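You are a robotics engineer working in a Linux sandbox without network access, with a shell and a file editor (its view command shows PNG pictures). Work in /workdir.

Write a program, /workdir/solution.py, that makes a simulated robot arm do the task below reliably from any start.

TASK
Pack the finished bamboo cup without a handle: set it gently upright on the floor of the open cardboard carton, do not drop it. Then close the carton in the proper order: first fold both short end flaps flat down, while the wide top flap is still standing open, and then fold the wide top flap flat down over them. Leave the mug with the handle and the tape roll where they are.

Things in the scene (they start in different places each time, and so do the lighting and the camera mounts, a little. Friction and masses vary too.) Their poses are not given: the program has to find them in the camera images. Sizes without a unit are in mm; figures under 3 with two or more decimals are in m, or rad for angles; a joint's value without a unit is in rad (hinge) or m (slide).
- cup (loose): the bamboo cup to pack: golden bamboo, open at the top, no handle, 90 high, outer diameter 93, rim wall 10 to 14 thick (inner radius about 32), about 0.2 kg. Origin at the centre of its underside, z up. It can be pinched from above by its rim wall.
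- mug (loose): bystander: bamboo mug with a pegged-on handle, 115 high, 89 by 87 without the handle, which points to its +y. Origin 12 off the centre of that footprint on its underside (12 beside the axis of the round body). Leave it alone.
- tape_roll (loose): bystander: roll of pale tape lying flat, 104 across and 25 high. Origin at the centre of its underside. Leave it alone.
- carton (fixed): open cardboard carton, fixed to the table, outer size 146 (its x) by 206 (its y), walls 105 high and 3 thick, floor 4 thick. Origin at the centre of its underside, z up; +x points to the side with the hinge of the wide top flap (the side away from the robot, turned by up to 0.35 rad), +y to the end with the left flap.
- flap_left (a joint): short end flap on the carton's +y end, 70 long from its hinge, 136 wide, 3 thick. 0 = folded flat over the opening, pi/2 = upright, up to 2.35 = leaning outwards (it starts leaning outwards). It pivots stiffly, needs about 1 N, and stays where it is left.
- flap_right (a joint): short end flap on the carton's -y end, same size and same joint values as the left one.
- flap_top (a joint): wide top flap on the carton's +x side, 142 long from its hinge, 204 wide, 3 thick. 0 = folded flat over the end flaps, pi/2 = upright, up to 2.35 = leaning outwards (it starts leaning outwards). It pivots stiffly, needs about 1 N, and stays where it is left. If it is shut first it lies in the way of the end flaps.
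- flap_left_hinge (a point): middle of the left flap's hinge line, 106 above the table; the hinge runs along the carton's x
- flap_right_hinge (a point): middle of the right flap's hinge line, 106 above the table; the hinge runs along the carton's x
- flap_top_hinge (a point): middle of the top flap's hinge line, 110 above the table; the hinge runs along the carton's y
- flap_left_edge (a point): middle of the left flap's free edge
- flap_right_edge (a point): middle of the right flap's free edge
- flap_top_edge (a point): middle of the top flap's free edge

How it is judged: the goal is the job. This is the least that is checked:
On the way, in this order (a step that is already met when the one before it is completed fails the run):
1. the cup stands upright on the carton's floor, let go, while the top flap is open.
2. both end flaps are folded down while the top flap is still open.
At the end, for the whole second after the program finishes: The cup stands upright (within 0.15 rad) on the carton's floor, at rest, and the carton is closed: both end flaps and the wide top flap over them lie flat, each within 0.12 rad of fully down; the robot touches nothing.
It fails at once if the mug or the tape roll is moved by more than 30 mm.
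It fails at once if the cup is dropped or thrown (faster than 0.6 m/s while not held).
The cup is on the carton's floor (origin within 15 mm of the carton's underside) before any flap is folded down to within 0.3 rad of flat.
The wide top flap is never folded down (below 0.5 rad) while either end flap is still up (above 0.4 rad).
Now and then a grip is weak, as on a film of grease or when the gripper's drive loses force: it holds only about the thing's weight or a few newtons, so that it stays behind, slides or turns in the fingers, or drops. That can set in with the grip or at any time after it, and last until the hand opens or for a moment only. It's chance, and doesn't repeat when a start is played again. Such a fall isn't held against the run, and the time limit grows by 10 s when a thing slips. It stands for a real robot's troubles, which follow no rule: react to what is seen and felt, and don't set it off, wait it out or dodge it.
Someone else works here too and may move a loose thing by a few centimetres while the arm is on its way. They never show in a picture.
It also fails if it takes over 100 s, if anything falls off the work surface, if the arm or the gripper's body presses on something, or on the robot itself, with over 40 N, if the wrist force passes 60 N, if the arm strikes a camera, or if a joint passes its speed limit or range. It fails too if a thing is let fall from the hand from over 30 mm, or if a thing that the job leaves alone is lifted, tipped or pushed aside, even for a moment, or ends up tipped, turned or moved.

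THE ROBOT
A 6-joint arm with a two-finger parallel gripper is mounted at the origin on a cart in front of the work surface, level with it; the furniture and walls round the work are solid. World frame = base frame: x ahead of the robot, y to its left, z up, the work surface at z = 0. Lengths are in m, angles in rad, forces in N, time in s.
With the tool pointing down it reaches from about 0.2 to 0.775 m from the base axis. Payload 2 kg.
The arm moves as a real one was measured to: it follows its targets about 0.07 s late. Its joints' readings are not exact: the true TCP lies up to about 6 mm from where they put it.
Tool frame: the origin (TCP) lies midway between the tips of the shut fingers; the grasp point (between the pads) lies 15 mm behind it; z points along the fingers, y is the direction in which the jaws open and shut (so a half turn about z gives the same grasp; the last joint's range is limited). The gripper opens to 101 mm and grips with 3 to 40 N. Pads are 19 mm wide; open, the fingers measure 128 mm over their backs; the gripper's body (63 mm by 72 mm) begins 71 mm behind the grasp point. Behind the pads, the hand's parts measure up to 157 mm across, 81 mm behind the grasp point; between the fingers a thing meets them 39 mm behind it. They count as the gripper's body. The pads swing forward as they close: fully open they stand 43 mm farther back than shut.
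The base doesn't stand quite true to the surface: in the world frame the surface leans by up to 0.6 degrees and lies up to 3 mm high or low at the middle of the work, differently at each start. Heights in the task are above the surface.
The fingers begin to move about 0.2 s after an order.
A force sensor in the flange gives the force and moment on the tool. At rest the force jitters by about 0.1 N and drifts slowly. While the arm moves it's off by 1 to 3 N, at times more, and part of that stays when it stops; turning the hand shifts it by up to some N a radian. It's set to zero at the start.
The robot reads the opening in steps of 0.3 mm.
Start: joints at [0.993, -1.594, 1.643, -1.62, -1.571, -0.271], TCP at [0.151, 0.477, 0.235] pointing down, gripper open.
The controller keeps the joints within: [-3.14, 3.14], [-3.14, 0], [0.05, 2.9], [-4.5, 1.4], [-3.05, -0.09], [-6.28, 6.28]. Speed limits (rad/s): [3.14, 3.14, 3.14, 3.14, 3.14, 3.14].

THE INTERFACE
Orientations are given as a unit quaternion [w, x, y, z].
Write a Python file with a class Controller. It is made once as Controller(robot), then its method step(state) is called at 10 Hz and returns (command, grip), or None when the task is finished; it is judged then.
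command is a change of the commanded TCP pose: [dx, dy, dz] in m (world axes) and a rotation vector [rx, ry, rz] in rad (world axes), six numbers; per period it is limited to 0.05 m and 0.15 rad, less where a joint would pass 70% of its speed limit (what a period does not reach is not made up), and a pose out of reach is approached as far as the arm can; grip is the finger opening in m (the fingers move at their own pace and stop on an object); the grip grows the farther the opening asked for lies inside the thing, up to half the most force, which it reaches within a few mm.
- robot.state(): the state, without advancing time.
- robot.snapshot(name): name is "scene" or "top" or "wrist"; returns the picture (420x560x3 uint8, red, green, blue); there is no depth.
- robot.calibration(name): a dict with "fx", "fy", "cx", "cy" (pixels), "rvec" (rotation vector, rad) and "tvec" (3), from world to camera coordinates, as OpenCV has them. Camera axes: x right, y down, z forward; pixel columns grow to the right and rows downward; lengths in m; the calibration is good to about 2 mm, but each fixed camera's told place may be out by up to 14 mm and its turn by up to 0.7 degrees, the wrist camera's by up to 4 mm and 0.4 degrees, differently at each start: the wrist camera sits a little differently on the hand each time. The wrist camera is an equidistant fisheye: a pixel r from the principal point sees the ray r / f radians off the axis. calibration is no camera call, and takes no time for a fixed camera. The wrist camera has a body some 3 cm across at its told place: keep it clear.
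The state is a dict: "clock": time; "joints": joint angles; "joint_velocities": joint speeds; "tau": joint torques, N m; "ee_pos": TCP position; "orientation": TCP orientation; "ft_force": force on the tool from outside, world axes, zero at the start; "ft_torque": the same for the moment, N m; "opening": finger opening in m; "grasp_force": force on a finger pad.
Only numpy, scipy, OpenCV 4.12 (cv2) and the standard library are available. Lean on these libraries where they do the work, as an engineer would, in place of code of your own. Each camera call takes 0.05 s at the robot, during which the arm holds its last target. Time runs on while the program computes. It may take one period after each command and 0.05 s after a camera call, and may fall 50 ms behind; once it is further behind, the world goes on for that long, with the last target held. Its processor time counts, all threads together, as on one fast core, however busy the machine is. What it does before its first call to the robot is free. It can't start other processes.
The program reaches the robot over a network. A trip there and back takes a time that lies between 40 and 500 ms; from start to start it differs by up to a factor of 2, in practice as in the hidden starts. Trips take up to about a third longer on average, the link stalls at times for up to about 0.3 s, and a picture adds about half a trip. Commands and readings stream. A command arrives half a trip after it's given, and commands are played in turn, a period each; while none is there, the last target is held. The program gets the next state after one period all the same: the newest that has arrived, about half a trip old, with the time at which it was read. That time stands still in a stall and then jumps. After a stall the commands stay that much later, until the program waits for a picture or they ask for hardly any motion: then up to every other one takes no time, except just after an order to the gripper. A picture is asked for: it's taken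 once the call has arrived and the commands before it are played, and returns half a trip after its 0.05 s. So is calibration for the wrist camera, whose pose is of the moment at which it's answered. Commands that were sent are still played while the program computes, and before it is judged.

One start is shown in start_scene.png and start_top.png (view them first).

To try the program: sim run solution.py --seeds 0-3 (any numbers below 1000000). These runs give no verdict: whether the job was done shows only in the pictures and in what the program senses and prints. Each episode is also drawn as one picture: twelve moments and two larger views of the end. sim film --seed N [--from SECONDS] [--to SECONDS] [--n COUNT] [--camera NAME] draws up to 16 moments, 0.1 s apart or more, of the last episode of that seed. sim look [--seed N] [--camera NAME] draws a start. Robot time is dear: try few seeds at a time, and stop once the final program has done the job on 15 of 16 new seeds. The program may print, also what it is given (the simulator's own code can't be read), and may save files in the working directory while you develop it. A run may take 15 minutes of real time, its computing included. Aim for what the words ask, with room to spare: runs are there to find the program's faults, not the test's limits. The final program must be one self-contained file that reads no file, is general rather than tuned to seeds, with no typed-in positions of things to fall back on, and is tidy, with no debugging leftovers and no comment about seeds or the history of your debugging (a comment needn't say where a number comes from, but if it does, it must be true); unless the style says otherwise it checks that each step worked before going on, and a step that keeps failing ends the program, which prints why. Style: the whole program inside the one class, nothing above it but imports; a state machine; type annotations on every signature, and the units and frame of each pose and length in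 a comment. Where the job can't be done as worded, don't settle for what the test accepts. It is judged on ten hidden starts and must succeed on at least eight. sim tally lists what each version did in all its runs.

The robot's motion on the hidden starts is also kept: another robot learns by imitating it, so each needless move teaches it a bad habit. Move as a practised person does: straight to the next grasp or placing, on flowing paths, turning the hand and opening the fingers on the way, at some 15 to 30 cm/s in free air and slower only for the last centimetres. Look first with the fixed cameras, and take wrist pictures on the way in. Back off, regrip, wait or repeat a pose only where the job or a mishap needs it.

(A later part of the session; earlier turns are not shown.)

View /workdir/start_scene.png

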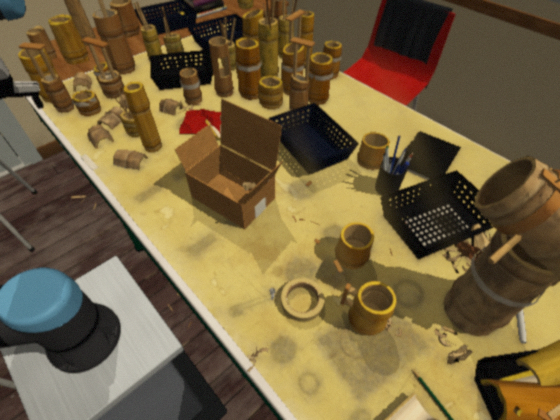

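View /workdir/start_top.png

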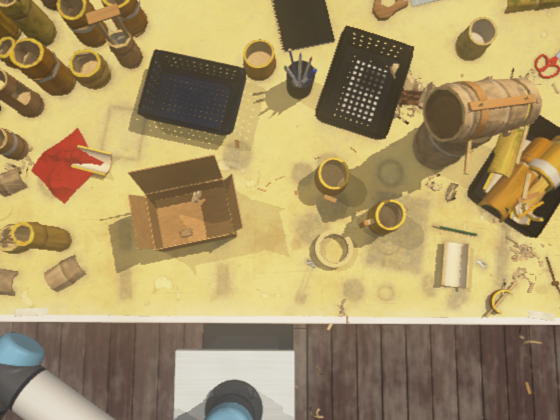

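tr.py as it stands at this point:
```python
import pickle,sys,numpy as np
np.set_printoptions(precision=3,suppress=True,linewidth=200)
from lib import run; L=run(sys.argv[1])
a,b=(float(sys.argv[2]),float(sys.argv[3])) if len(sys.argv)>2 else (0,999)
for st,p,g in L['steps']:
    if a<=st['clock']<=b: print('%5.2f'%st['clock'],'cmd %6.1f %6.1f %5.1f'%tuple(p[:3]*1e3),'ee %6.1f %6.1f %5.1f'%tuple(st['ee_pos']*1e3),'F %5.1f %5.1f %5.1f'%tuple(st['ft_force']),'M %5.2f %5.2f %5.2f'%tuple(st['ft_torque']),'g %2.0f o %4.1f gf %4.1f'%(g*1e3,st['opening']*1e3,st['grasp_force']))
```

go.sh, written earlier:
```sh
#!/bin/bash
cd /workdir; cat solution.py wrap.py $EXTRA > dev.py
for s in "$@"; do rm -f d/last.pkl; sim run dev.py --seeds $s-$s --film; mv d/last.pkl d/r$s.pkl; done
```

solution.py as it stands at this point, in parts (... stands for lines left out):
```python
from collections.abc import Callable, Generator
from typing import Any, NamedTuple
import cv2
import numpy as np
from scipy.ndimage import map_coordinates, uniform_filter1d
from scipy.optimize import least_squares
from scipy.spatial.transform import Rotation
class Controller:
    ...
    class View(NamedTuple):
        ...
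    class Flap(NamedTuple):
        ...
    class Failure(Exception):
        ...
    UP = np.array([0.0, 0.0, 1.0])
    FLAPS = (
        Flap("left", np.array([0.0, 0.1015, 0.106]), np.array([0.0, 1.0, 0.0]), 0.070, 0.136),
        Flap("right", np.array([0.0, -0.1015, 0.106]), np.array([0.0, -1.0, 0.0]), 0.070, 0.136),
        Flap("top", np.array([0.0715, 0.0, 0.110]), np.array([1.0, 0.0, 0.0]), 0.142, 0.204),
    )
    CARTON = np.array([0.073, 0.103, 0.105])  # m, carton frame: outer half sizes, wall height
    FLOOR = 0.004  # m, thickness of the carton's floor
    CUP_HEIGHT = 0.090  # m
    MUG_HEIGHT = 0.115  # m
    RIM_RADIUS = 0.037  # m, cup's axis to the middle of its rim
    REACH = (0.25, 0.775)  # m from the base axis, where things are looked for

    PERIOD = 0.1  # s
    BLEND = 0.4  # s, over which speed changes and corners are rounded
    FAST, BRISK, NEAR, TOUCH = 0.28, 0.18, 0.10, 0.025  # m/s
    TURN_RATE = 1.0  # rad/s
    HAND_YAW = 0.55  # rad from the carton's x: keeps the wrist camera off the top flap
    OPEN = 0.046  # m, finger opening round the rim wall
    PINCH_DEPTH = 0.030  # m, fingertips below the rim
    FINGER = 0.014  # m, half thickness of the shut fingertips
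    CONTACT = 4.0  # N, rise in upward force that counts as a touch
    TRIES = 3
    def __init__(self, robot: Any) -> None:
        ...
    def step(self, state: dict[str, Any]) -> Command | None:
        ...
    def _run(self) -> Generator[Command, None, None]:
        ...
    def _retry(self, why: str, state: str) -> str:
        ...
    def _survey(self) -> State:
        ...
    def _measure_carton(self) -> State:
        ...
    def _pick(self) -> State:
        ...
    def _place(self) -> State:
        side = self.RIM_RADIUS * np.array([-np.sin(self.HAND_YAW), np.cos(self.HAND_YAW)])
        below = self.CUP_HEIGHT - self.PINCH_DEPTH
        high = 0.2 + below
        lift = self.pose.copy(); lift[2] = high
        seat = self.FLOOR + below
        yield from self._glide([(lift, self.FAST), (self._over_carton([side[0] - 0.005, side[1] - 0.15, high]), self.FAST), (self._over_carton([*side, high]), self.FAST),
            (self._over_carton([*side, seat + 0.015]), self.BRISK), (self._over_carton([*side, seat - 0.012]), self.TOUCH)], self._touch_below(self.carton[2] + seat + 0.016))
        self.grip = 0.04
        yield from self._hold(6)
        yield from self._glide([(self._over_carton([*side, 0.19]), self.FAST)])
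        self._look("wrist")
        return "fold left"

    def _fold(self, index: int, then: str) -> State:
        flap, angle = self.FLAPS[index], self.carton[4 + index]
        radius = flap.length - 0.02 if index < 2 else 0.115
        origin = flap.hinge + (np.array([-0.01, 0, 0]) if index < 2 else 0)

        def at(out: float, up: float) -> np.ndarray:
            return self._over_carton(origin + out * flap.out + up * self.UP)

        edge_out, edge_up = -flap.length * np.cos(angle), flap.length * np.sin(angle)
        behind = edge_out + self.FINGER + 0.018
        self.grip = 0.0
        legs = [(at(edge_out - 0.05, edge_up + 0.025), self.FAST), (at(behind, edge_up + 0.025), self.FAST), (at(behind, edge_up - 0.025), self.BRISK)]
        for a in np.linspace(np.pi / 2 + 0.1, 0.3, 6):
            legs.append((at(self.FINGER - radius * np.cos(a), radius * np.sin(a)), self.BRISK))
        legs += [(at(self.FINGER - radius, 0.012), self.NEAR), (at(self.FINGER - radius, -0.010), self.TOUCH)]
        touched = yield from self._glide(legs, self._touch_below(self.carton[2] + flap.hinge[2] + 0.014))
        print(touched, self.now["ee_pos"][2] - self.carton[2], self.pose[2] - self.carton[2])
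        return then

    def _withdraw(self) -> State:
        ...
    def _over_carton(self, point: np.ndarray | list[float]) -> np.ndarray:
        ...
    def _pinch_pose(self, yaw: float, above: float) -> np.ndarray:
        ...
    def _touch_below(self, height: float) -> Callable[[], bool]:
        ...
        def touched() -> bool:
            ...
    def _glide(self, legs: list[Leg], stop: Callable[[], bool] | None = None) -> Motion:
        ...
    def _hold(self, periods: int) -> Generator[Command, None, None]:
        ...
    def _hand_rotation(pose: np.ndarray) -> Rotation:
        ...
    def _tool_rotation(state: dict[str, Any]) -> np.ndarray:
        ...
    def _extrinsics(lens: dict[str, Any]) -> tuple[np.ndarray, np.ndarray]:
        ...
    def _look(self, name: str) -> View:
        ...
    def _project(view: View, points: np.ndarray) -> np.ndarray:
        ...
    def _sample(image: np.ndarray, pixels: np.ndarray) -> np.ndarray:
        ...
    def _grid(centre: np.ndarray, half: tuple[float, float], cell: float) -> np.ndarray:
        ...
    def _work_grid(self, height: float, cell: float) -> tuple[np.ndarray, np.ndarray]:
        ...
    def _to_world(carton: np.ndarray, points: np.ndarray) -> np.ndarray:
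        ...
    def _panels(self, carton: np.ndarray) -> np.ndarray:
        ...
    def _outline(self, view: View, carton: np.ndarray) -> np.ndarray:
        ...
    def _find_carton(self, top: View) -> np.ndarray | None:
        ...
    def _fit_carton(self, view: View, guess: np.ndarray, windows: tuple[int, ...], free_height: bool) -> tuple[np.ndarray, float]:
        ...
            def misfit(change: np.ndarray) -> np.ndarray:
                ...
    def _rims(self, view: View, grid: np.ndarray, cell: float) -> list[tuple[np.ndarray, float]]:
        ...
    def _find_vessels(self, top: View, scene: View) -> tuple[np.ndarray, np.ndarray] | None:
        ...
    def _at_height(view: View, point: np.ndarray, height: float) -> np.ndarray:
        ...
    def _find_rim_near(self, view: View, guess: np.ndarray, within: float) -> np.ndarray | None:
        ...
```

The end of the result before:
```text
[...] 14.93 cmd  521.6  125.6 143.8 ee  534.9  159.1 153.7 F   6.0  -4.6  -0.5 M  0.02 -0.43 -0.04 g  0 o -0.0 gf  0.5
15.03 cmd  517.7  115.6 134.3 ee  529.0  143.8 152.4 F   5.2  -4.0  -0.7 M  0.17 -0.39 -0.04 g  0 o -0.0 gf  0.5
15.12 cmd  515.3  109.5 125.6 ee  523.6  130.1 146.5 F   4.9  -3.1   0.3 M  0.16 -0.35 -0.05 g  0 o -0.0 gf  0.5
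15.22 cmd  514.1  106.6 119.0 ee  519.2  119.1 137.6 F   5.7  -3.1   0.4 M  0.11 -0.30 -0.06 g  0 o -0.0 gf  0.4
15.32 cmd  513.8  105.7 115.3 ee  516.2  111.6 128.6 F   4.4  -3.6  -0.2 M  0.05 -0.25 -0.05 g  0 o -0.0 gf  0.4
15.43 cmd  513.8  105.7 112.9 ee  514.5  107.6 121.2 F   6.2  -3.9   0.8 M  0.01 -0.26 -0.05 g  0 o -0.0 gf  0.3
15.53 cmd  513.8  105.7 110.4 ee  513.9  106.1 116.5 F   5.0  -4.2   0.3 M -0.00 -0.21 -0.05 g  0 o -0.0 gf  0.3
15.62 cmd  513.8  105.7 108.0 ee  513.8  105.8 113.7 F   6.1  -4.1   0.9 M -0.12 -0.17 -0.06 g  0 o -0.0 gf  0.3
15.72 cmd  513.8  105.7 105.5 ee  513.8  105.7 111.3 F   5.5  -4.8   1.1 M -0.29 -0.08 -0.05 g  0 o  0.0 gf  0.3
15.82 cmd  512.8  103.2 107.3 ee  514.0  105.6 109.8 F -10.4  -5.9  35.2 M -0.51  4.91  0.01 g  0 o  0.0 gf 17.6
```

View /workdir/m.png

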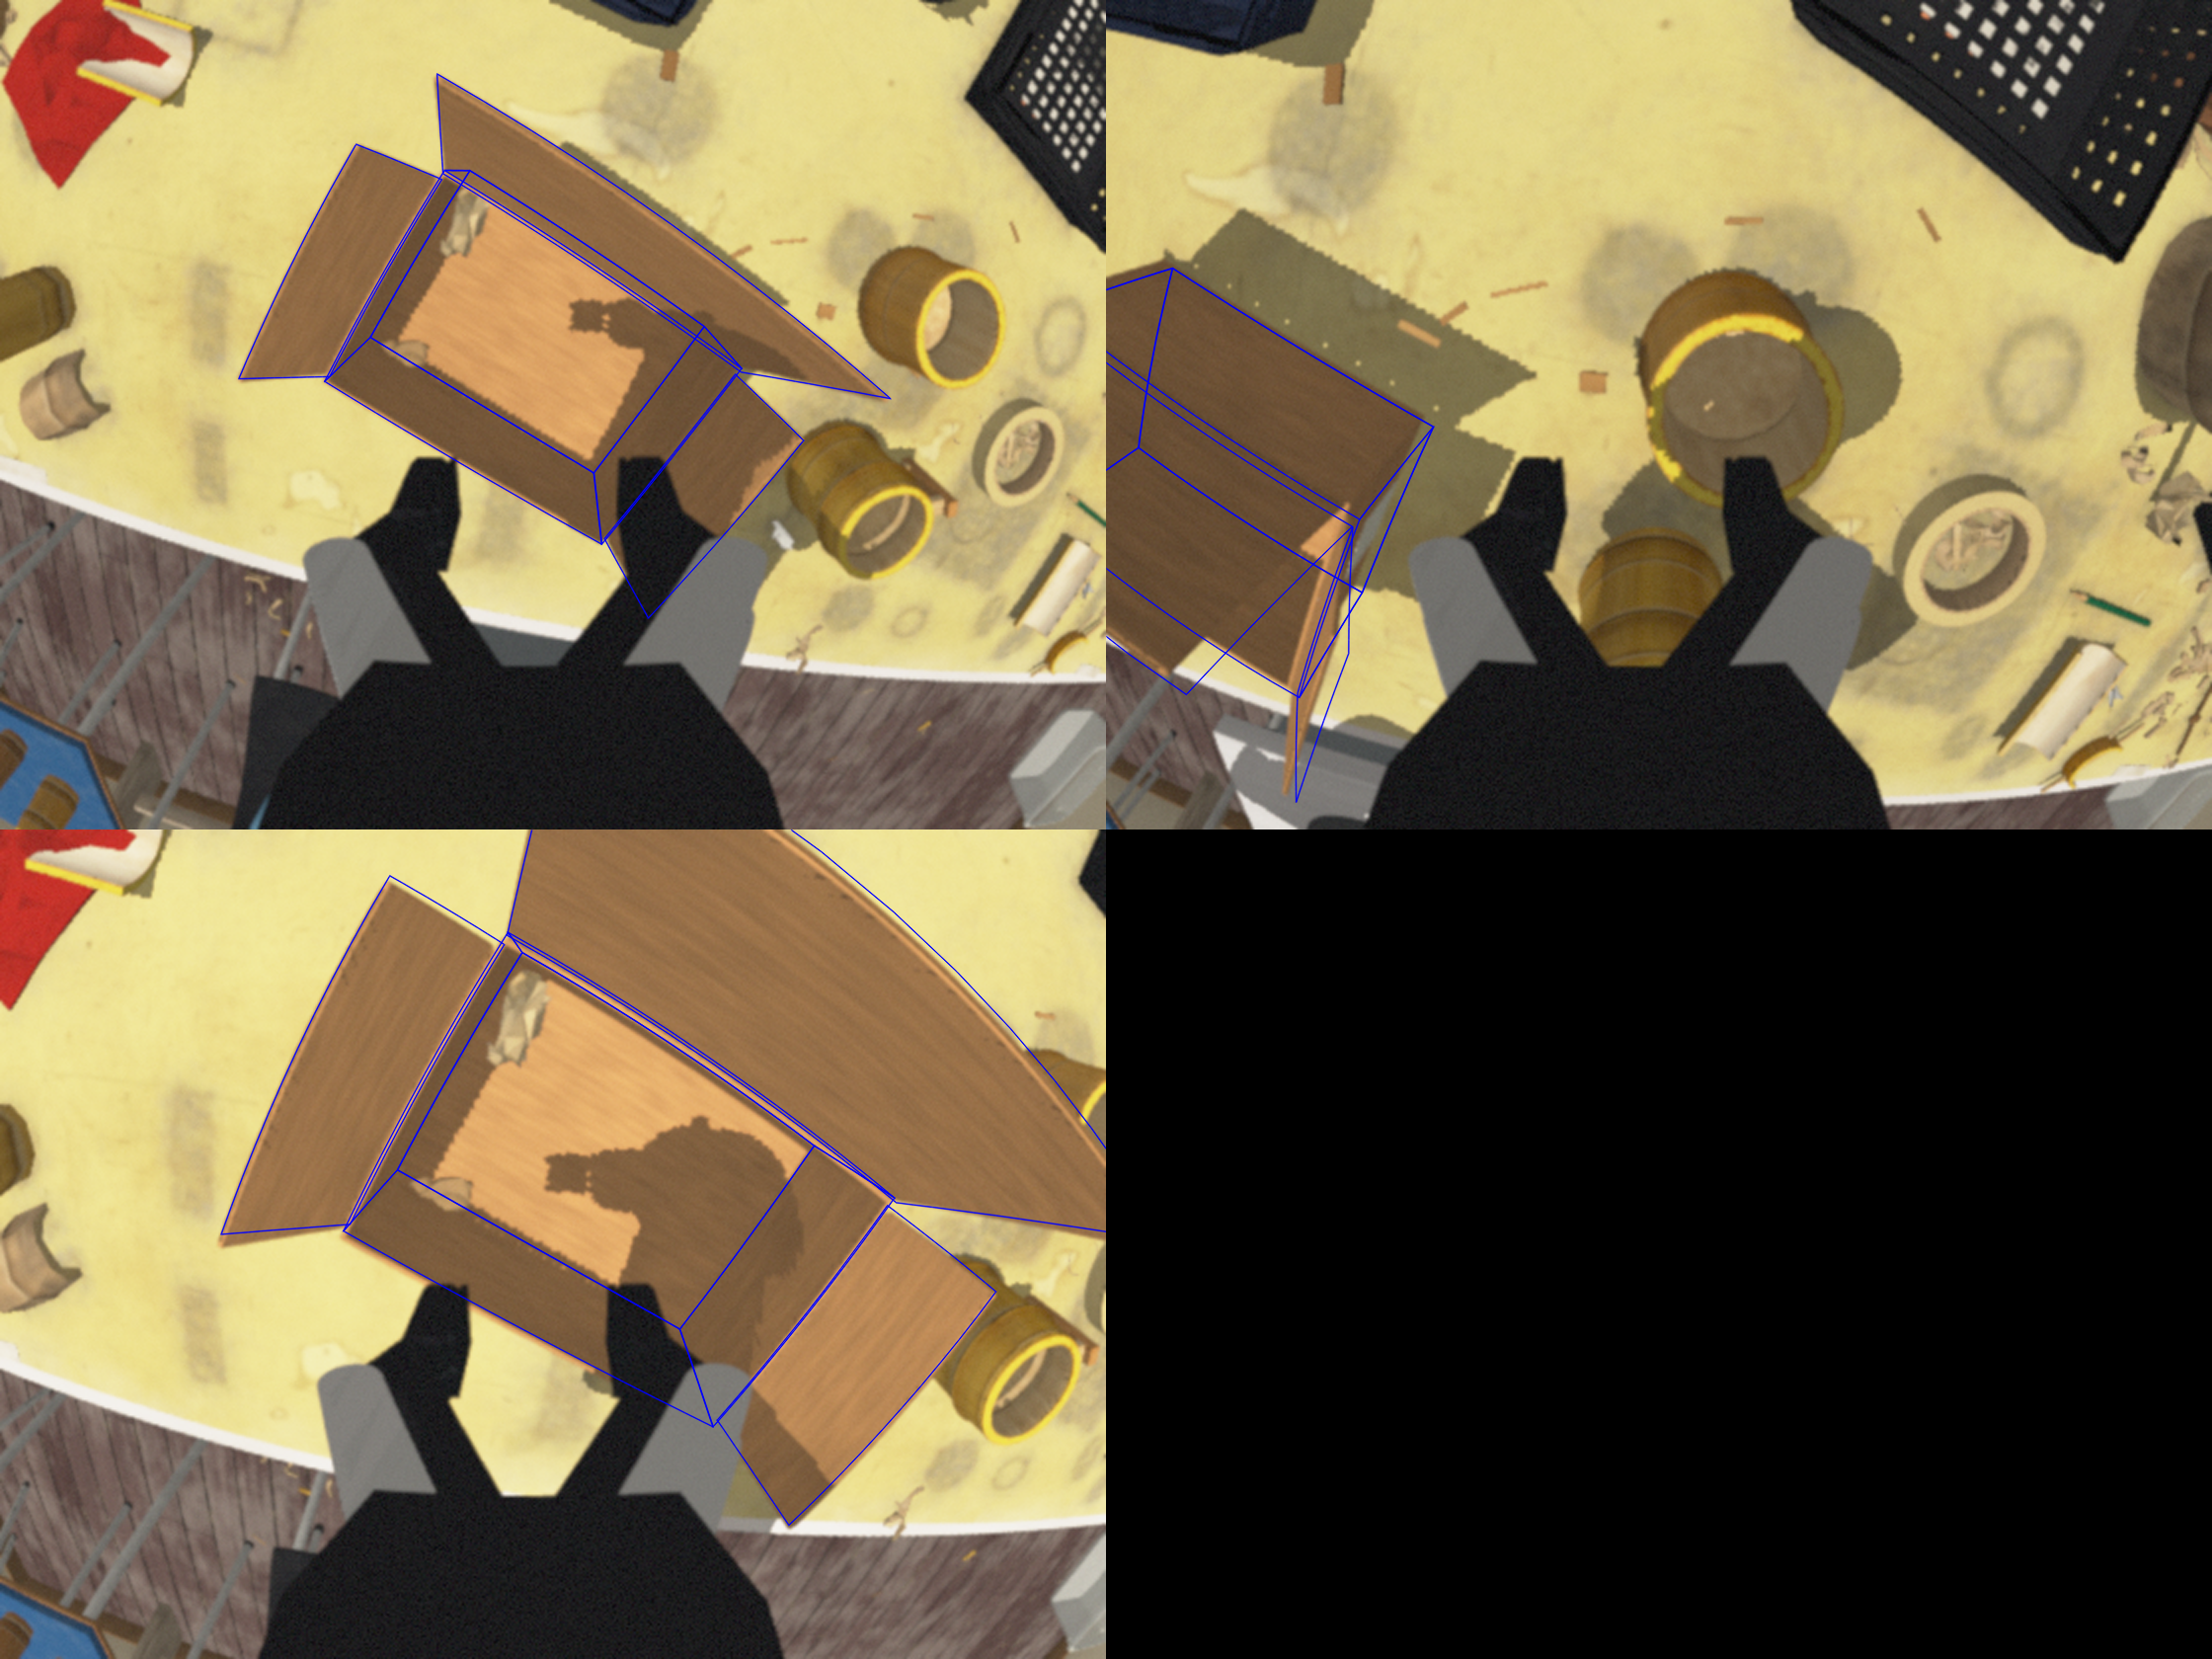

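```bash
cd /workdir; python3 - <<'E'
s=open('solution.py').read()
s=s.replace("0.10, 0.025  # m/s","0.10, 0.006  # m/s")
s=s.replace("""(at(self.FINGER - radius, 0.012), self.NEAR), (at(self.FINGER - radius, -0.010), self.TOUCH)]""","""(at(-0.064 if index < 2 else -0.125, 0.007), self.NEAR), (at(-0.064 if index < 2 else -0.125, -0.006), self.TOUCH)]""")
s=s.replace("seat + 0.015]","seat + 0.006]")
open('solution.py','w').write(s)
E
./go.sh 1; python3 tr.py 1 5 60
```

```text
seed 1: ran (25.34 s, 0.42 s of it while the program computed)
  peaks (forces smoothed over 0.04 s; joint_speed as a share of its limit): {'wrist_N': 13.54, 'joint_speed': 0.29}
  printed:
      0.0 s  survey
      0.0 s  measure carton
    [ 0.4885  0.1114 -0.0028  0.2801  1.9147  1.9519  1.9529] [ 0.4828  0.1306 -0.      0.3151  1.9004  1.918   1.9306] 0.9655172413793104
      3.0 s  pick
    [(array([ 0.42558888, -0.25442712,  0.09      ]), 0.6942160725593567)]
    [ 0.42558888 -0.25442712  0.09      ] [ 0.42258888 -0.23342712  0.09      ]
      7.4 s  place
     13.3 s  fold left
    True 0.10949434702125824 0.10842837755305107
     15.9 s  fold right
    True 0.10938541441194517 0.10836498783613685
     18.9 s  fold top
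    True 0.11331398741147929 0.11242193318102524
     22.7 s  withdraw
    done: the cup is packed and the carton is closed
seed 1 drawn, picture: /workdir/pics/film_15_1.png
1 run
 5.08 cmd  395.4 -209.2 153.3 ee  399.2 -203.7 157.4 F  -2.6  -0.8  -0.1 M -0.10  0.09  0.01 g 46 o 46.1 gf  0.0
 5.33 cmd  395.8 -211.9 147.7 ee  395.3 -208.5 155.0 F  -1.6   0.3   0.3 M  0.04  0.01  0.02 g 46 o 46.1 gf  0.0
 5.43 cmd  396.4 -216.3 138.1 ee  395.4 -209.1 153.7 F  -1.5  -0.3   0.5 M  0.07  0.02  0.01 g 46 o 46.1 gf  0.0
 5.53 cmd  397.2 -221.6 125.4 ee  395.8 -211.3 149.1 F  -1.2   0.1   1.4 M  0.07  0.02  0.01 g 46 o 46.1 gf  0.0
 5.63 cmd  397.8 -226.1 111.9 ee  396.4 -215.3 140.6 F  -1.2   0.5   1.0 M  0.04  0.02  0.01 g 46 o 46.1 gf  0.0
 5.73 cmd  398.2 -228.7  99.9 ee  397.1 -220.4 128.7 F  -2.2   0.6   0.6 M -0.00  0.01  0.01 g 46 o 46.1 gf  0.0
 5.83 cmd  398.3 -229.5  89.5 ee  397.7 -225.0 115.4 F  -1.4  -0.7   0.3 M -0.05 -0.00  0.01 g 46 o 46.1 gf  0.0
 5.93 cmd  398.3 -229.5  79.7 ee  398.1 -228.0 102.9 F  -1.5  -0.9  -0.1 M -0.05  0.01  0.01 g 46 o 46.1 gf  0.0
 6.03 cmd  398.3 -229.5  71.1 ee  398.2 -229.3  92.0 F  -1.6  -1.6   1.3 M -0.02 -0.01 -0.00 g 46 o 46.1 gf  0.0
 6.13 cmd  398.3 -229.5  64.9 ee  398.3 -229.5  82.1 F  -1.2  -0.1  -0.1 M  0.01  0.01  0.00 g 46 o 46.1 gf  0.0
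 6.23 cmd  398.3 -229.5  61.2 ee  398.3 -229.4  73.2 F  -1.9   0.3   0.1 M  0.01  0.01  0.01 g 46 o 46.1 gf  0.0
 6.33 cmd  398.3 -229.5  60.0 ee  398.2 -229.4  66.5 F  -2.0  -0.5  -0.6 M -0.00 -0.00  0.00 g 46 o 46.1 gf  0.0
 6.43 cmd  398.3 -229.5  60.0 ee  398.2 -229.4  62.2 F  -1.1   0.1   0.2 M -0.01 -0.00  0.01 g  0 o 46.1 gf  0.0
 6.53 cmd  398.3 -229.5  60.0 ee  398.2 -229.4  60.3 F  -1.4  -0.6   0.1 M  0.01  0.01  0.01 g  0 o 46.1 gf  0.0
 6.63 cmd  398.3 -229.5  60.0 ee  398.3 -229.4  60.0 F  -1.2  -0.4   0.3 M  0.01  0.00  0.01 g  0 o 46.1 gf  0.0
 6.73 cmd  398.3 -229.5  60.0 ee  398.3 -229.5  60.0 F  -1.4  -0.5   0.3 M  0.00 -0.01  0.01 g  0 o 43.1 gf  0.0
 6.83 cmd  398.3 -229.5  60.0 ee  398.3 -229.5  60.0 F  -1.3  -0.5   0.2 M  0.00 -0.00  0.01 g  0 o 30.5 gf  0.0
 6.93 cmd  398.3 -229.5  60.0 ee  398.3 -229.5  60.0 F  -0.6  -1.5   0.6 M -0.32 -0.29  0.02 g  0 o 17.6 gf  0.5
 7.03 cmd  398.3 -229.5  60.0 ee  398.3 -229.5  60.0 F  -3.4  -3.8   1.2 M -0.95  0.68 -0.14 g  0 o  8.5 gf 20.9
 7.13 cmd  398.3 -229.5  60.0 ee  398.3 -229.5  60.0 F  -1.7  -0.8   0.8 M -0.00  0.09  0.00 g  0 o  8.5 gf 20.7
 7.23 cmd  398.3 -229.5  60.0 ee  398.3 -229.5  60.0 F  -1.6  -1.0   0.6 M -0.00  0.09  0.00 g  0 o  8.5 gf 20.7
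 7.33 cmd  398.3 -229.5  60.0 ee  398.3 -229.5  60.0 F  -1.6  -0.8   0.5 M -0.00  0.09  0.01 g  0 o  8.5 gf 20.7
 7.43 cmd  398.3 -229.5  63.1 ee  398.3 -229.5  60.0 F  -1.4  -0.8   0.8 M  0.00  0.09  0.01 g  0 o  8.5 gf 20.7
 7.53 cmd  398.3 -229.5  73.1 ee  398.2 -229.5  60.1 F  -1.4  -1.2  -0.9 M -0.08 -0.00  0.00 g  0 o  8.5 gf 20.6
 7.63 cmd  398.3 -229.5  90.1 ee  398.1 -229.3  62.2 F  -1.5  -0.9  -3.2 M  0.04  0.04  0.00 g  0 o  8.5 gf 20.6
 7.73 cmd  398.3 -229.5 114.1 ee  398.0 -229.2  70.4 F  -2.0  -1.2  -2.4 M  0.04  0.06  0.01 g  0 o  8.5 gf 20.6
 7.83 cmd  398.3 -229.5 142.0 ee  398.1 -229.2  85.6 F  -2.8   0.3  -2.3 M  0.05  0.08  0.01 g  0 o  8.5 gf 20.6
 7.93 cmd  398.3 -229.5 169.8 ee  398.1 -229.3 107.7 F  -1.8  -1.5  -2.0 M  0.07  0.10 -0.00 g  0 o  8.5 gf 20.6
 8.03 cmd  398.3 -229.5 197.7 ee  398.3 -229.4 134.7 F  -3.1   1.0  -2.3 M  0.08  0.11  0.01 g  0 o  8.5 gf 20.6
 8.13 cmd  399.1 -227.6 223.5 ee  398.3 -229.5 162.7 F  -1.2  -0.2  -2.2 M  0.08  0.11  0.01 g  0 o  8.5 gf 20.6
 8.23 cmd  402.7 -219.6 242.5 ee  398.4 -229.5 190.6 F  -2.7   0.0  -2.8 M  0.02  0.14  0.01 g  0 o  8.5 gf 20.6
 8.33 cmd  409.2 -205.2 254.4 ee  399.1 -228.1 216.9 F  -3.2  -2.2  -1.0 M -0.15  0.22 -0.00 g  0 o  8.5 gf 20.6
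 8.43 cmd  418.6 -184.5 259.2 ee  402.0 -221.7 237.6 F  -2.1  -1.7  -0.9 M -0.19  0.23 -0.01 g  0 o  8.5 gf 20.5
 8.53 cmd  430.0 -159.3 259.1 ee  407.8 -208.9 251.3 F  -3.5  -2.0  -1.0 M -0.18  0.22  0.00 g  0 o  8.5 gf 20.5
 8.63 cmd  441.5 -133.9 258.8 ee  416.4 -189.8 257.9 F  -2.7  -1.3  -1.2 M -0.11  0.19 -0.00 g  0 o  8.5 gf 20.5
 8.73 cmd  453.0 -108.5 258.5 ee  427.3 -165.8 259.1 F  -1.0  -1.6  -2.5 M  0.04  0.11  0.00 g  0 o  8.5 gf 20.5
 8.83 cmd  464.4  -83.1 258.1 ee  438.7 -140.3 258.7 F  -1.1  -1.6  -1.9 M  0.07  0.10  0.01 g  0 o  8.5 gf 20.5
 8.93 cmd  475.9  -57.7 257.8 ee  450.2 -114.9 258.4 F  -3.3  -0.5  -3.6 M  0.07  0.11  0.01 g  0 o  8.5 gf 20.5
 9.03 cmd  484.7  -32.0 257.5 ee  461.6  -89.5 258.1 F  -2.0  -1.3  -2.6 M  0.07  0.10  0.01 g  0 o  8.5 gf 20.5
 9.13 cmd  488.9   -6.0 257.3 ee  473.0  -64.1 257.8 F  -1.9  -0.6  -1.1 M  0.06 -0.01 -0.00 g  0 o  8.5 gf 20.6
 9.23 cmd  488.5   20.4 257.2 ee  482.5  -38.5 257.4 F  -0.1  -1.1  -1.1 M  0.04 -0.09  0.01 g  0 o  8.5 gf 20.5
 9.33 cmd  483.6   47.3 257.2 ee  487.8  -12.5 257.1 F  -1.0  -1.6  -1.6 M  0.03 -0.09  0.00 g  0 o  8.5 gf 20.5
 9.43 cmd  476.8   74.3 257.2 ee  488.6   13.9 257.0 F  -0.9  -0.6  -1.2 M  0.03 -0.09 -0.00 g  0 o  8.5 gf 20.5
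 9.53 cmd  470.4   99.7 256.1 ee  484.9   40.7 256.9 F  -2.2  -0.8  -2.3 M  0.04  0.02 -0.00 g  0 o  8.5 gf 20.5
 9.63 cmd  465.6  118.6 250.7 ee  478.6   67.6 256.9 F  -2.9  -1.1  -1.8 M  0.11  0.11  0.00 g  0 o  8.5 gf 20.5
 9.73 cmd  462.6  130.7 240.8 ee  472.1   93.3 256.2 F  -1.3   0.1  -1.0 M  0.30  0.16  0.00 g  0 o  8.5 gf 20.6
 9.83 cmd  461.2  136.1 226.5 ee  466.9  113.9 251.9 F  -1.6   0.1  -0.6 M  0.32  0.18 -0.00 g  0 o  8.5 gf 20.6
 9.93 cmd  461.2  136.4 208.7 ee  463.4  127.7 243.2 F  -1.7   0.7  -1.5 M  0.32  0.17  0.00 g  0 o  8.5 gf 20.6
10.03 cmd  461.2  136.4 190.8 ee  461.6  134.8 230.0 F  -1.5  -0.0  -1.2 M  0.27  0.16  0.01 g  0 o  8.5 gf 20.6
10.13 cmd  461.2  136.4 172.9 ee  461.2  136.4 213.1 F  -0.8  -0.8  -1.1 M  0.08  0.08 -0.00 g  0 o  8.5 gf 20.5
10.23 cmd  461.2  136.4 155.0 ee  461.1  136.4 195.1 F  -1.4  -0.8   0.3 M  0.06  0.07  0.01 g  0 o  8.5 gf 20.5
10.33 cmd  461.2  136.4 137.1 ee  461.1  136.4 177.2 F  -0.7  -1.4  -1.9 M  0.04  0.08  0.00 g  0 o  8.5 gf 20.5
10.43 cmd  461.2  136.4 119.1 ee  461.1  136.4 159.3 F  -1.7  -0.6  -0.4 M  0.06  0.08  0.00 g  0 o  8.5 gf 20.5
10.53 cmd  461.2  136.4 101.3 ee  461.1  136.4 141.4 F  -1.8  -1.2  -2.3 M  0.05  0.08  0.02 g  0 o  8.5 gf 20.6
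10.63 cmd  461.2  136.4  85.9 ee  461.1  136.4 123.4 F  -1.4  -0.9  -2.5 M  0.07  0.07  0.01 g  0 o  8.5 gf 20.6
10.73 cmd  461.2  136.4  74.9 ee  461.1  136.4 105.6 F  -2.2  -0.8  -2.4 M  0.06  0.06  0.01 g  0 o  8.5 gf 20.5
10.83 cmd  461.2  136.4  68.3 ee  461.0  136.3  89.6 F  -2.8   0.8  -1.8 M  0.06  0.04  0.01 g  0 o  8.5 gf 20.5
10.93 cmd  461.2  136.4  65.9 ee  460.9  136.4  77.5 F  -1.3  -0.3  -1.5 M  0.06  0.03 -0.00 g  0 o  8.5 gf 20.6
11.03 cmd  461.2  136.4  65.3 ee  460.9  136.4  69.7 F  -1.9  -0.8  -1.7 M  0.06  0.03  0.01 g  0 o  8.5 gf 20.6
11.13 cmd  461.2  136.4  64.7 ee  460.9  136.3  66.3 F  -1.7  -0.6  -2.1 M  0.05  0.06 -0.01 g  0 o  8.5 gf 20.6
11.23 cmd  461.2  136.4  64.1 ee  460.9  136.3  65.3 F  -1.8  -0.9  -1.4 M  0.05  0.06  0.00 g  0 o  8.5 gf 20.6
11.33 cmd  461.2  136.4  63.5 ee  461.0  136.4  64.7 F  -1.7  -0.6  -1.5 M  0.05  0.07  0.01 g  0 o  8.5 gf 20.6
11.43 cmd  461.2  136.4  63.0 ee  461.0  136.4  64.1 F  -1.9  -0.9  -1.7 M  0.05  0.07  0.01 g  0 o  8.5 gf 20.6
11.53 cmd  461.2  136.4  62.4 ee  461.0  136.3  63.5 F  -1.4  -1.1  -1.1 M  0.06  0.07 -0.00 g  0 o  8.5 gf 20.6
11.63 cmd  461.2  136.4  62.4 ee  461.1  136.4  63.1 F  -2.9  -0.3   3.7 M  0.17  0.47  0.00 g 40 o  8.5 gf 21.3
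11.73 cmd  461.2  136.4  62.4 ee  461.3  136.5  62.8 F  -4.3  -0.3   9.1 M  0.23  1.02  0.00 g 40 o  8.5 gf 22.1
11.83 cmd  461.2  136.4  62.4 ee  461.4  136.5  62.8 F  -4.6  -0.2   9.2 M  0.21  1.08  0.00 g 40 o  8.5 gf 22.2
11.93 cmd  461.2  136.4  62.4 ee  461.3  136.4  62.7 F  -1.6  -1.0   0.4 M -0.01  0.03  0.01 g 40 o 11.5 gf  0.0
12.03 cmd  461.2  136.4  62.4 ee  461.2  136.3  62.4 F  -1.4  -1.0   0.4 M -0.00  0.02  0.01 g 40 o 24.1 gf  0.0
12.13 cmd  461.2  136.4  62.4 ee  461.2  136.4  62.4 F  -1.8  -1.0   0.4 M -0.00  0.02 -0.00 g 40 o 36.6 gf  0.0
12.23 cmd  461.2  136.4  65.0 ee  461.1  136.4  62.4 F  -1.7  -0.9   0.3 M -0.00  0.01  0.00 g 40 o 40.0 gf  0.0
12.33 cmd  461.2  136.4  73.9 ee  461.2  136.3  62.4 F  -1.4  -1.0   0.2 M  0.00 -0.01 -0.00 g 40 o 40.0 gf  0.0
12.43 cmd  461.2  136.4  89.1 ee  461.1  136.3  64.1 F  -1.6  -1.2   0.1 M  0.01 -0.02  0.00 g 40 o 40.0 gf  0.0
12.53 cmd  461.2  136.4 110.5 ee  461.0  136.4  70.8 F  -1.8  -0.8  -0.3 M -0.00 -0.01  0.00 g 40 o 40.0 gf  0.0
12.63 cmd  461.2  136.4 136.5 ee  461.0  136.3  83.9 F  -1.7  -0.6   0.3 M  0.00 -0.00  0.01 g 40 o 40.0 gf  0.0
12.73 cmd  461.2  136.4 158.6 ee  461.1  136.4 103.2 F  -1.9  -1.6   0.6 M -0.01  0.01  0.01 g 40 o 40.0 gf  0.0
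12.83 cmd  461.2  136.4 174.4 ee  461.3  136.3 127.7 F  -1.1  -0.6   0.1 M -0.02  0.03 -0.00 g 40 o 40.0 gf  0.0
12.93 cmd  461.2  136.4 183.9 ee  461.4  136.4 151.3 F  -0.3  -0.1   1.3 M -0.01  0.04  0.01 g 40 o 40.0 gf  0.0
13.03 cmd  461.2  136.4 187.2 ee  461.4  136.4 169.3 F  -2.2  -0.6   1.2 M -0.01  0.04 -0.00 g 40 o 40.0 gf  0.0
13.13 cmd  460.9  139.5 187.7 ee  461.3  136.4 180.9 F  -1.4   0.2   1.3 M -0.00  0.04  0.01 g  0 o 40.0 gf  0.0
13.39 cmd  460.2  149.4 189.2 ee  461.2  136.4 187.3 F  -1.4  -0.9  -0.3 M -0.09  0.01  0.01 g  0 o 40.0 gf  0.0
13.49 cmd  457.8  166.2 190.9 ee  461.0  138.8 187.6 F  -2.0  -2.2  -0.1 M -0.20 -0.01  0.00 g  0 o 40.0 gf  0.0
13.59 cmd  453.5  189.7 192.6 ee  460.4  146.9 188.8 F  -1.7  -3.2  -0.7 M -0.21 -0.03 -0.01 g  0 o 37.0 gf  0.0
13.69 cmd  447.6  216.2 193.5 ee  458.5  161.7 190.4 F  -1.3  -1.2  -1.0 M  0.06  0.06  0.01 g  0 o 24.4 gf  0.0
13.79 cmd  441.9  237.0 189.6 ee  455.1  181.8 192.0 F  -0.7  -2.1   0.0 M -0.10 -0.01  0.01 g  0 o 11.9 gf  0.0
13.89 cmd  437.9  251.1 181.0 ee  449.8  207.2 193.2 F  -1.3  -2.1   0.0 M  0.08  0.01  0.01 g  0 o  0.3 gf  0.0
13.99 cmd  436.0  257.6 169.0 ee  444.0  230.1 191.0 F  -0.8  -0.3   0.6 M  0.12  0.04 -0.01 g  0 o -0.0 gf  0.0
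14.09 cmd  437.0  254.0 158.1 ee  439.3  246.5 184.0 F  -1.3   0.3   0.8 M  0.15  0.05  0.01 g  0 o -0.0 gf  0.0
14.19 cmd  439.6  245.0 151.8 ee  436.7  255.5 173.1 F  -0.3  -0.3   2.2 M  0.20  0.04 -0.00 g  0 o -0.0 gf  0.0
14.29 cmd  443.4  231.8 149.6 ee  436.6  255.3 161.8 F  -1.9   0.8   0.8 M  0.13  0.02  0.01 g  0 o -0.0 gf  0.0
14.39 cmd  448.1  215.6 148.8 ee  438.6  248.1 153.8 F  -1.9  -0.0   0.6 M  0.10  0.02  0.01 g  0 o -0.0 gf  0.0
14.49 cmd  452.5  200.4 144.0 ee  442.1  236.3 150.2 F  -2.2   2.2   0.4 M  0.35  0.10  0.02 g  0 o -0.0 gf  0.5
14.59 cmd  456.2  187.3 135.4 ee  446.6  221.2 149.1 F  -2.1   1.3   0.8 M  0.36  0.05  0.02 g  0 o -0.0 gf  0.6
14.69 cmd  459.4  176.2 126.4 ee  451.2  205.6 145.8 F  -1.0   0.1   1.2 M  0.32 -0.15  0.02 g  0 o -0.0 gf  0.6
14.79 cmd  462.2  166.5 118.8 ee  455.2  191.9 138.4 F  -0.7   0.2   0.4 M  0.43  0.02  0.02 g  0 o -0.0 gf  0.5
14.89 cmd  464.7  157.9 113.8 ee  458.4  180.0 129.5 F  -1.4  -0.2   1.0 M  0.32  0.09  0.02 g  0 o -0.0 gf  0.4
14.99 cmd  466.6  151.2 111.8 ee  461.3  169.8 121.3 F  -1.9   0.0   1.2 M  0.22  0.05  0.01 g  0 o -0.0 gf  0.3
15.09 cmd  467.8  146.9 110.3 ee  463.8  160.8 115.4 F  -1.8  -0.8   1.2 M  0.13  0.03  0.01 g  0 o -0.0 gf  0.2
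15.19 cmd  468.4  144.8 109.3 ee  465.9  153.5 112.4 F  -2.0  -0.5  -0.5 M  0.08  0.03  0.02 g  0 o -0.0 gf  0.2
15.29 cmd  468.5  144.7 108.6 ee  467.4  148.3 110.7 F  -2.2   0.1   0.1 M  0.06  0.03  0.02 g  0 o -0.0 gf  0.2
15.39 cmd  468.5  144.7 108.0 ee  468.2  145.5 109.6 F  -1.5  -0.4   0.7 M  0.06  0.04  0.01 g  0 o -0.0 gf  0.2
15.49 cmd  468.5  144.7 107.4 ee  468.5  144.7 108.8 F  -1.7  -0.3   0.6 M  0.09  0.04  0.01 g  0 o -0.0 gf  0.2
15.59 cmd  468.5  144.7 106.8 ee  468.5  144.7 108.3 F  -2.0  -0.3   0.3 M  0.06  0.06  0.00 g  0 o -0.0 gf  0.2
15.69 cmd  468.5  144.7 106.2 ee  468.5  144.7 107.6 F  -1.8  -0.4   0.3 M  0.00  0.07  0.01 g  0 o  0.0 gf  0.2
15.79 cmd  468.5  144.7 105.6 ee  468.5  144.6 107.0 F  -2.1  -0.5   1.1 M -0.05  0.12  0.02 g  0 o  0.0 gf  0.6
15.89 cmd  469.2  142.3 107.5 ee  468.6  144.6 106.7 F  -4.9  -1.0   8.0 M -0.16  0.99  0.03 g  0 o  0.0 gf  4.1
15.99 cmd  471.4  134.7 113.5 ee  468.7  144.6 106.4 F  -7.2  -1.4  14.2 M -0.21  1.78  0.04 g  0 o  0.0 gf  7.1
16.09 cmd  475.1  121.7 123.8 ee  469.0  143.4 107.2 F  -2.3  -0.6  -0.6 M  0.08  0.01 -0.00 g  0 o  0.0 gf  0.0
16.19 cmd  480.3  103.5 138.2 ee  470.5  137.3 111.4 F  -2.2   0.2  -0.9 M  0.10  0.03  0.01 g  0 o -0.0 gf  0.0
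16.29 cmd  486.5   82.2 155.1 ee  473.8  126.1 120.3 F  -1.5   0.7  -0.2 M  0.10  0.04  0.01 g  0 o -0.0 gf  0.0
16.39 cmd  492.7   60.6 170.8 ee  478.6  109.7 133.3 F  -1.1   0.9  -0.4 M  0.05  0.04  0.01 g  0 o -0.0 gf  0.0
16.49 cmd  499.3   37.6 182.4 ee  484.5   89.4 149.4 F  -2.5  -0.4  -0.5 M  0.02  0.03  0.01 g  0 o -0.0 gf  0.0
16.59 cmd  506.3   13.3 189.8 ee  490.8   67.8 165.6 F  -2.6   0.5  -0.1 M  0.01  0.05  0.02 g  0 o -0.0 gf  0.0
16.69 cmd  513.1  -10.3 191.6 ee  497.4   45.3 178.7 F  -0.7  -0.5   0.4 M  0.02  0.05  0.01 g  0 o -0.0 gf  0.0
16.79 cmd  518.3  -28.4 186.0 ee  504.2   21.5 187.5 F  -2.1  -0.0   0.2 M -0.00  0.04  0.01 g  0 o -0.0 gf  0.0
16.89 cmd  521.6  -39.8 175.8 ee  511.1   -2.4 191.2 F  -0.8  -0.9   0.8 M -0.07  0.01  0.01 g  0 o -0.0 gf  0.0
16.99 cmd  522.3  -42.5 163.8 ee  516.8  -22.4 188.0 F  -2.2  -0.8   1.7 M -0.10 -0.01  0.01 g  0 o -0.0 gf  0.0
17.09 cmd  520.6  -36.4 154.3 ee  520.6  -36.1 179.3 F  -1.6  -1.2   0.2 M -0.14 -0.04  0.01 g  0 o -0.0 gf  0.0
17.19 cmd  517.6  -26.0 150.0 ee  522.1  -41.8 167.8 F  -1.2  -0.5  -1.1 M -0.15 -0.05  0.01 g  0 o -0.0 gf  0.0
17.29 cmd  513.4  -11.4 149.3 ee  521.1  -38.6 157.4 F  -1.0  -2.0  -0.4 M -0.10 -0.03 -0.00 g  0 o -0.0 gf  0.0
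17.39 cmd  508.7    4.8 148.2 ee  518.5  -29.5 151.2 F  -1.5  -2.4  -1.2 M -0.08 -0.03  0.00 g  0 o -0.0 gf  0.0
17.49 cmd  504.5   19.5 142.6 ee  514.8  -16.4 149.5 F  -0.9  -2.6   0.8 M -0.31 -0.02  0.01 g  0 o -0.0 gf  0.5
17.59 cmd  500.9   32.2 133.7 ee  510.4   -0.8 148.6 F  -2.3  -1.4   0.8 M -0.39  0.17  0.01 g  0 o -0.0 gf  0.6
17.69 cmd  497.8   42.9 124.9 ee  506.0   14.4 144.6 F  -1.4  -1.0   0.2 M -0.42  0.02  0.00 g  0 o -0.0 gf  0.5
17.79 cmd  495.1   52.3 117.7 ee  502.2   27.8 136.8 F  -1.0  -2.1   0.1 M -0.37 -0.09 -0.00 g  0 o -0.0 gf  0.5
17.89 cmd  492.7   60.6 113.4 ee  498.9   39.2 127.9 F  -0.4  -0.7   1.3 M -0.28 -0.08 -0.00 g  0 o -0.0 gf  0.4
17.99 cmd  490.9   66.9 111.5 ee  496.0   49.1 120.1 F  -1.1  -1.4   0.5 M -0.18 -0.07  0.00 g  0 o -0.0 gf  0.3
18.09 cmd  489.7   70.9 110.1 ee  493.5   57.8 114.8 F  -0.3  -1.7   0.5 M -0.11 -0.04 -0.00 g  0 o -0.0 gf  0.2
18.19 cmd  489.2   72.5 109.1 ee  491.4   64.8 112.1 F  -0.9  -1.0   1.2 M -0.07 -0.03 -0.01 g  0 o -0.0 gf  0.2
18.29 cmd  489.2   72.6 108.5 ee  490.1   69.5 110.6 F  -1.2  -1.0   0.1 M -0.06 -0.00 -0.01 g  0 o -0.0 gf  0.2
18.39 cmd  489.2   72.6 107.9 ee  489.4   72.0 109.5 F  -1.0  -1.1   0.4 M -0.06 -0.01  0.00 g  0 o -0.0 gf  0.2
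18.49 cmd  489.2   72.6 107.3 ee  489.2   72.5 108.7 F  -1.9  -1.1   0.7 M -0.11 -0.00  0.00 g  0 o -0.0 gf  0.2
18.59 cmd  489.2   72.6 106.7 ee  489.2   72.6 108.2 F  -1.7  -0.8   0.4 M -0.05  0.03  0.00 g  0 o -0.0 gf  0.2
18.69 cmd  489.2   72.6 106.2 ee  489.2   72.6 107.6 F  -1.3  -1.0   0.7 M  0.00  0.04  0.00 g  0 o  0.0 gf  0.2
18.79 cmd  489.2   72.6 105.6 ee  489.2   72.6 107.0 F  -1.8  -0.7   0.6 M  0.04  0.06  0.00 g  0 o  0.0 gf  0.2
18.89 cmd  490.4   73.6 108.3 ee  489.3   72.6 106.6 F  -4.0  -0.6   7.2 M  0.12  0.82 -0.01 g  0 o  0.0 gf  3.4
18.99 cmd  494.3   76.9 117.0 ee  489.4   72.6 106.3 F  -6.1  -0.5  12.7 M  0.13  1.56 -0.02 g  0 o  0.0 gf  6.3
19.09 cmd  501.0   82.4 131.8 ee  490.0   73.2 107.5 F  -1.8  -1.5  -0.6 M -0.05  0.03 -0.00 g  0 o  0.0 gf  0.0
19.19 cmd  510.3   90.2 152.6 ee  492.9   75.8 114.0 F  -2.5  -1.6  -1.0 M -0.06  0.06  0.00 g  0 o -0.0 gf  0.0
19.29 cmd  521.1   99.3 176.8 ee  498.7   80.5 126.7 F  -1.6  -1.1  -1.9 M -0.06  0.07  0.00 g  0 o -0.0 gf  0.0
19.39 cmd  531.9  108.4 201.0 ee  507.2   87.5 145.5 F  -1.3  -2.9  -0.9 M -0.04  0.06  0.00 g  0 o -0.0 gf  0.0
19.49 cmd  543.0  117.4 224.7 ee  517.6   96.2 168.7 F  -2.3  -0.9  -0.2 M -0.01  0.03  0.00 g  0 o -0.0 gf  0.0
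19.59 cmd  557.4  126.2 243.4 ee  528.5  105.3 192.9 F  -2.3  -1.4  -0.4 M -0.01  0.04  0.01 g  0 o -0.0 gf  0.0
19.69 cmd  575.8  134.6 256.2 ee  539.5  114.3 216.8 F  -3.2  -1.5   0.5 M -0.01  0.10  0.00 g  0 o -0.0 gf  0.0
19.79 cmd  597.5  142.5 262.4 ee  552.8  123.2 237.5 F  -0.8  -2.3   0.3 M -0.01  0.11  0.00 g  0 o -0.0 gf  0.0
19.89 cmd  617.2  148.4 259.1 ee  569.9  131.7 252.4 F  -2.3   0.3   0.7 M -0.00  0.10  0.01 g  0 o -0.0 gf  0.0
19.99 cmd  630.9  152.4 250.3 ee  590.4  139.8 260.8 F  -2.5  -1.2   0.7 M  0.03 -0.01  0.00 g  0 o -0.0 gf  0.0
20.09 cmd  636.8  154.1 238.2 ee  610.8  146.4 260.7 F  -1.8   0.3   0.1 M  0.05 -0.10  0.01 g  0 o -0.0 gf  0.0
20.19 cmd  632.7  152.9 226.8 ee  626.5  151.0 253.4 F  -1.5   0.6   1.8 M  0.06 -0.16  0.01 g  0 o -0.0 gf  0.0
20.29 cmd  623.4  150.2 219.9 ee  634.9  153.5 242.0 F  -0.4   0.3   0.2 M  0.07 -0.20  0.01 g  0 o -0.0 gf  0.0
20.39 cmd  609.7  146.3 218.0 ee  634.2  153.2 230.3 F  -0.5  -0.9   0.5 M  0.05 -0.13  0.00 g  0 o -0.0 gf  0.0
20.49 cmd  592.8  141.4 219.4 ee  626.5  151.1 221.8 F  -0.6  -0.3  -0.6 M  0.03 -0.10  0.01 g  0 o -0.0 gf  0.0
20.59 cmd  575.6  136.5 220.2 ee  614.3  147.6 218.5 F  -0.6  -1.3   0.6 M  0.07 -0.26 -0.00 g  0 o -0.0 gf  0.3
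20.69 cmd  558.6  131.6 219.0 ee  598.5  143.0 218.9 F  -0.9  -0.7   1.2 M  0.01 -0.17  0.01 g  0 o -0.0 gf  0.3
20.79 cmd  542.0  126.8 215.6 ee  581.5  138.1 220.0 F  -1.1  -0.3   1.3 M -0.06 -0.14  0.01 g  0 o -0.0 gf  0.2
20.89 cmd  526.0  122.2 209.6 ee  564.4  133.1 219.6 F  -1.6  -3.1   0.0 M -0.09 -0.19 -0.00 g  0 o -0.0 gf  0.2
20.99 cmd  511.2  117.9 201.1 ee  547.7  128.3 216.9 F  -0.8  -0.5  -0.5 M -0.05 -0.17  0.00 g  0 o -0.0 gf  0.2
21.09 cmd  497.8  114.1 190.3 ee  531.5  123.7 211.8 F  -0.9  -1.3  -0.0 M -0.03 -0.16  0.00 g  0 o -0.0 gf  0.2
21.19 cmd  486.3  110.8 177.4 ee  516.3  119.3 204.1 F  -1.5  -0.4  -0.9 M -0.04 -0.14  0.01 g  0 o -0.0 gf  0.2
21.29 cmd  476.6  108.0 163.4 ee  502.5  115.3 194.1 F  -0.4  -0.2   0.1 M -0.04 -0.12  0.01 g  0 o -0.0 gf  0.2
21.39 cmd  468.2  105.6 150.5 ee  490.3  111.8 181.9 F  -1.8  -1.1   0.4 M -0.06 -0.10  0.01 g  0 o -0.0 gf  0.2
21.49 cmd  460.8  103.4 139.3 ee  480.0  108.9 168.2 F  -1.3  -1.0  -0.6 M  0.00 -0.11  0.01 g  0 o -0.0 gf  0.2
21.59 cmd  453.7  101.4 130.4 ee  471.1  106.3 154.8 F  -1.7  -1.0   0.3 M  0.02 -0.11 -0.00 g  0 o -0.0 gf  0.2
21.69 cmd  447.0   99.5 123.8 ee  463.3  104.1 143.1 F  -0.9  -0.2   1.2 M  0.03 -0.10  0.00 g  0 o -0.0 gf  0.1
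21.79 cmd  442.0   98.0 118.7 ee  456.1  102.0 133.4 F  -1.0  -0.1   0.6 M  0.03 -0.08  0.01 g  0 o -0.0 gf  0.1
21.89 cmd  438.7   97.1 115.2 ee  449.2  100.1 126.0 F  -2.3  -1.6   0.6 M  0.02 -0.05  0.00 g  0 o -0.0 gf  0.1
21.99 cmd  437.2   96.6 113.3 ee  443.7   98.5 120.4 F  -1.6  -0.9   0.6 M  0.00 -0.03  0.00 g  0 o -0.0 gf  0.1
22.09 cmd  437.0   96.6 112.6 ee  439.8   97.4 116.4 F  -1.0  -0.2   0.6 M  0.01 -0.04  0.01 g  0 o -0.0 gf  0.1
22.19 cmd  437.0   96.6 112.0 ee  437.7   96.8 114.0 F  -1.3  -0.3   0.3 M  0.01 -0.03  0.01 g  0 o -0.0 gf  0.1
22.29 cmd  437.0   96.6 111.4 ee  437.1   96.6 112.9 F  -1.0  -0.6   0.8 M  0.03 -0.05  0.00 g  0 o -0.0 gf  0.1
22.39 cmd  437.0   96.6 110.8 ee  437.1   96.6 112.3 F  -1.1  -0.4   0.8 M  0.04 -0.04  0.01 g  0 o -0.0 gf  0.1
22.49 cmd  437.0   96.6 110.2 ee  437.1   96.6 111.6 F  -1.4  -0.7   1.1 M  0.02 -0.02  0.00 g  0 o -0.0 gf  0.1
22.59 cmd  437.0   96.6 109.6 ee  437.1   96.6 111.0 F  -1.4  -0.2   1.2 M  0.01  0.01  0.01 g  0 o -0.0 gf  0.1
22.69 cmd  436.0   96.6 112.3 ee  437.1   96.6 110.5 F  -3.0  -0.8   5.3 M -0.03  0.57  0.01 g  0 o  0.0 gf  2.3
22.79 cmd  432.4   96.6 121.3 ee  437.1   96.5 110.2 F  -5.4  -0.8  11.2 M -0.07  1.44  0.01 g  0 o  0.0 gf  5.4
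22.89 cmd  426.2   96.6 136.6 ee  436.3   96.6 111.5 F  -0.5   0.0  -0.4 M  0.02 -0.06  0.01 g  0 o -0.0 gf  0.0
22.99 cmd  417.5   96.6 158.4 ee  433.4   96.6 118.1 F  -0.3  -0.4  -0.2 M  0.01 -0.06  0.01 g  0 o -0.0 gf  0.0
23.09 cmd  408.6   96.6 180.7 ee  428.2   96.6 131.3 F  -1.4   0.5  -2.3 M  0.00 -0.06  0.01 g  0 o -0.0 gf  0.0
23.19 cmd  402.2   96.6 196.7 ee  420.5   96.5 150.9 F  -0.1  -1.0  -0.7 M -0.01  0.00  0.01 g  0 o -0.0 gf  0.0
23.29 cmd  398.4   96.6 206.4 ee  411.8   96.6 173.2 F  -1.9  -0.9   1.2 M -0.01  0.09  0.01 g  0 o -0.0 gf  0.0
23.39 cmd  397.0   96.6 209.6 ee  404.6   96.6 191.5 F  -2.6  -0.7   0.4 M -0.02  0.09  0.00 g  0 o -0.0 gf  0.0
23.49 cmd  397.0   96.6 209.6 ee  399.8   96.6 203.3 F  -1.8  -2.0  -0.7 M -0.01  0.09  0.01 g  0 o -0.0 gf  0.0
```

View /workdir/pics/film_15_1.png

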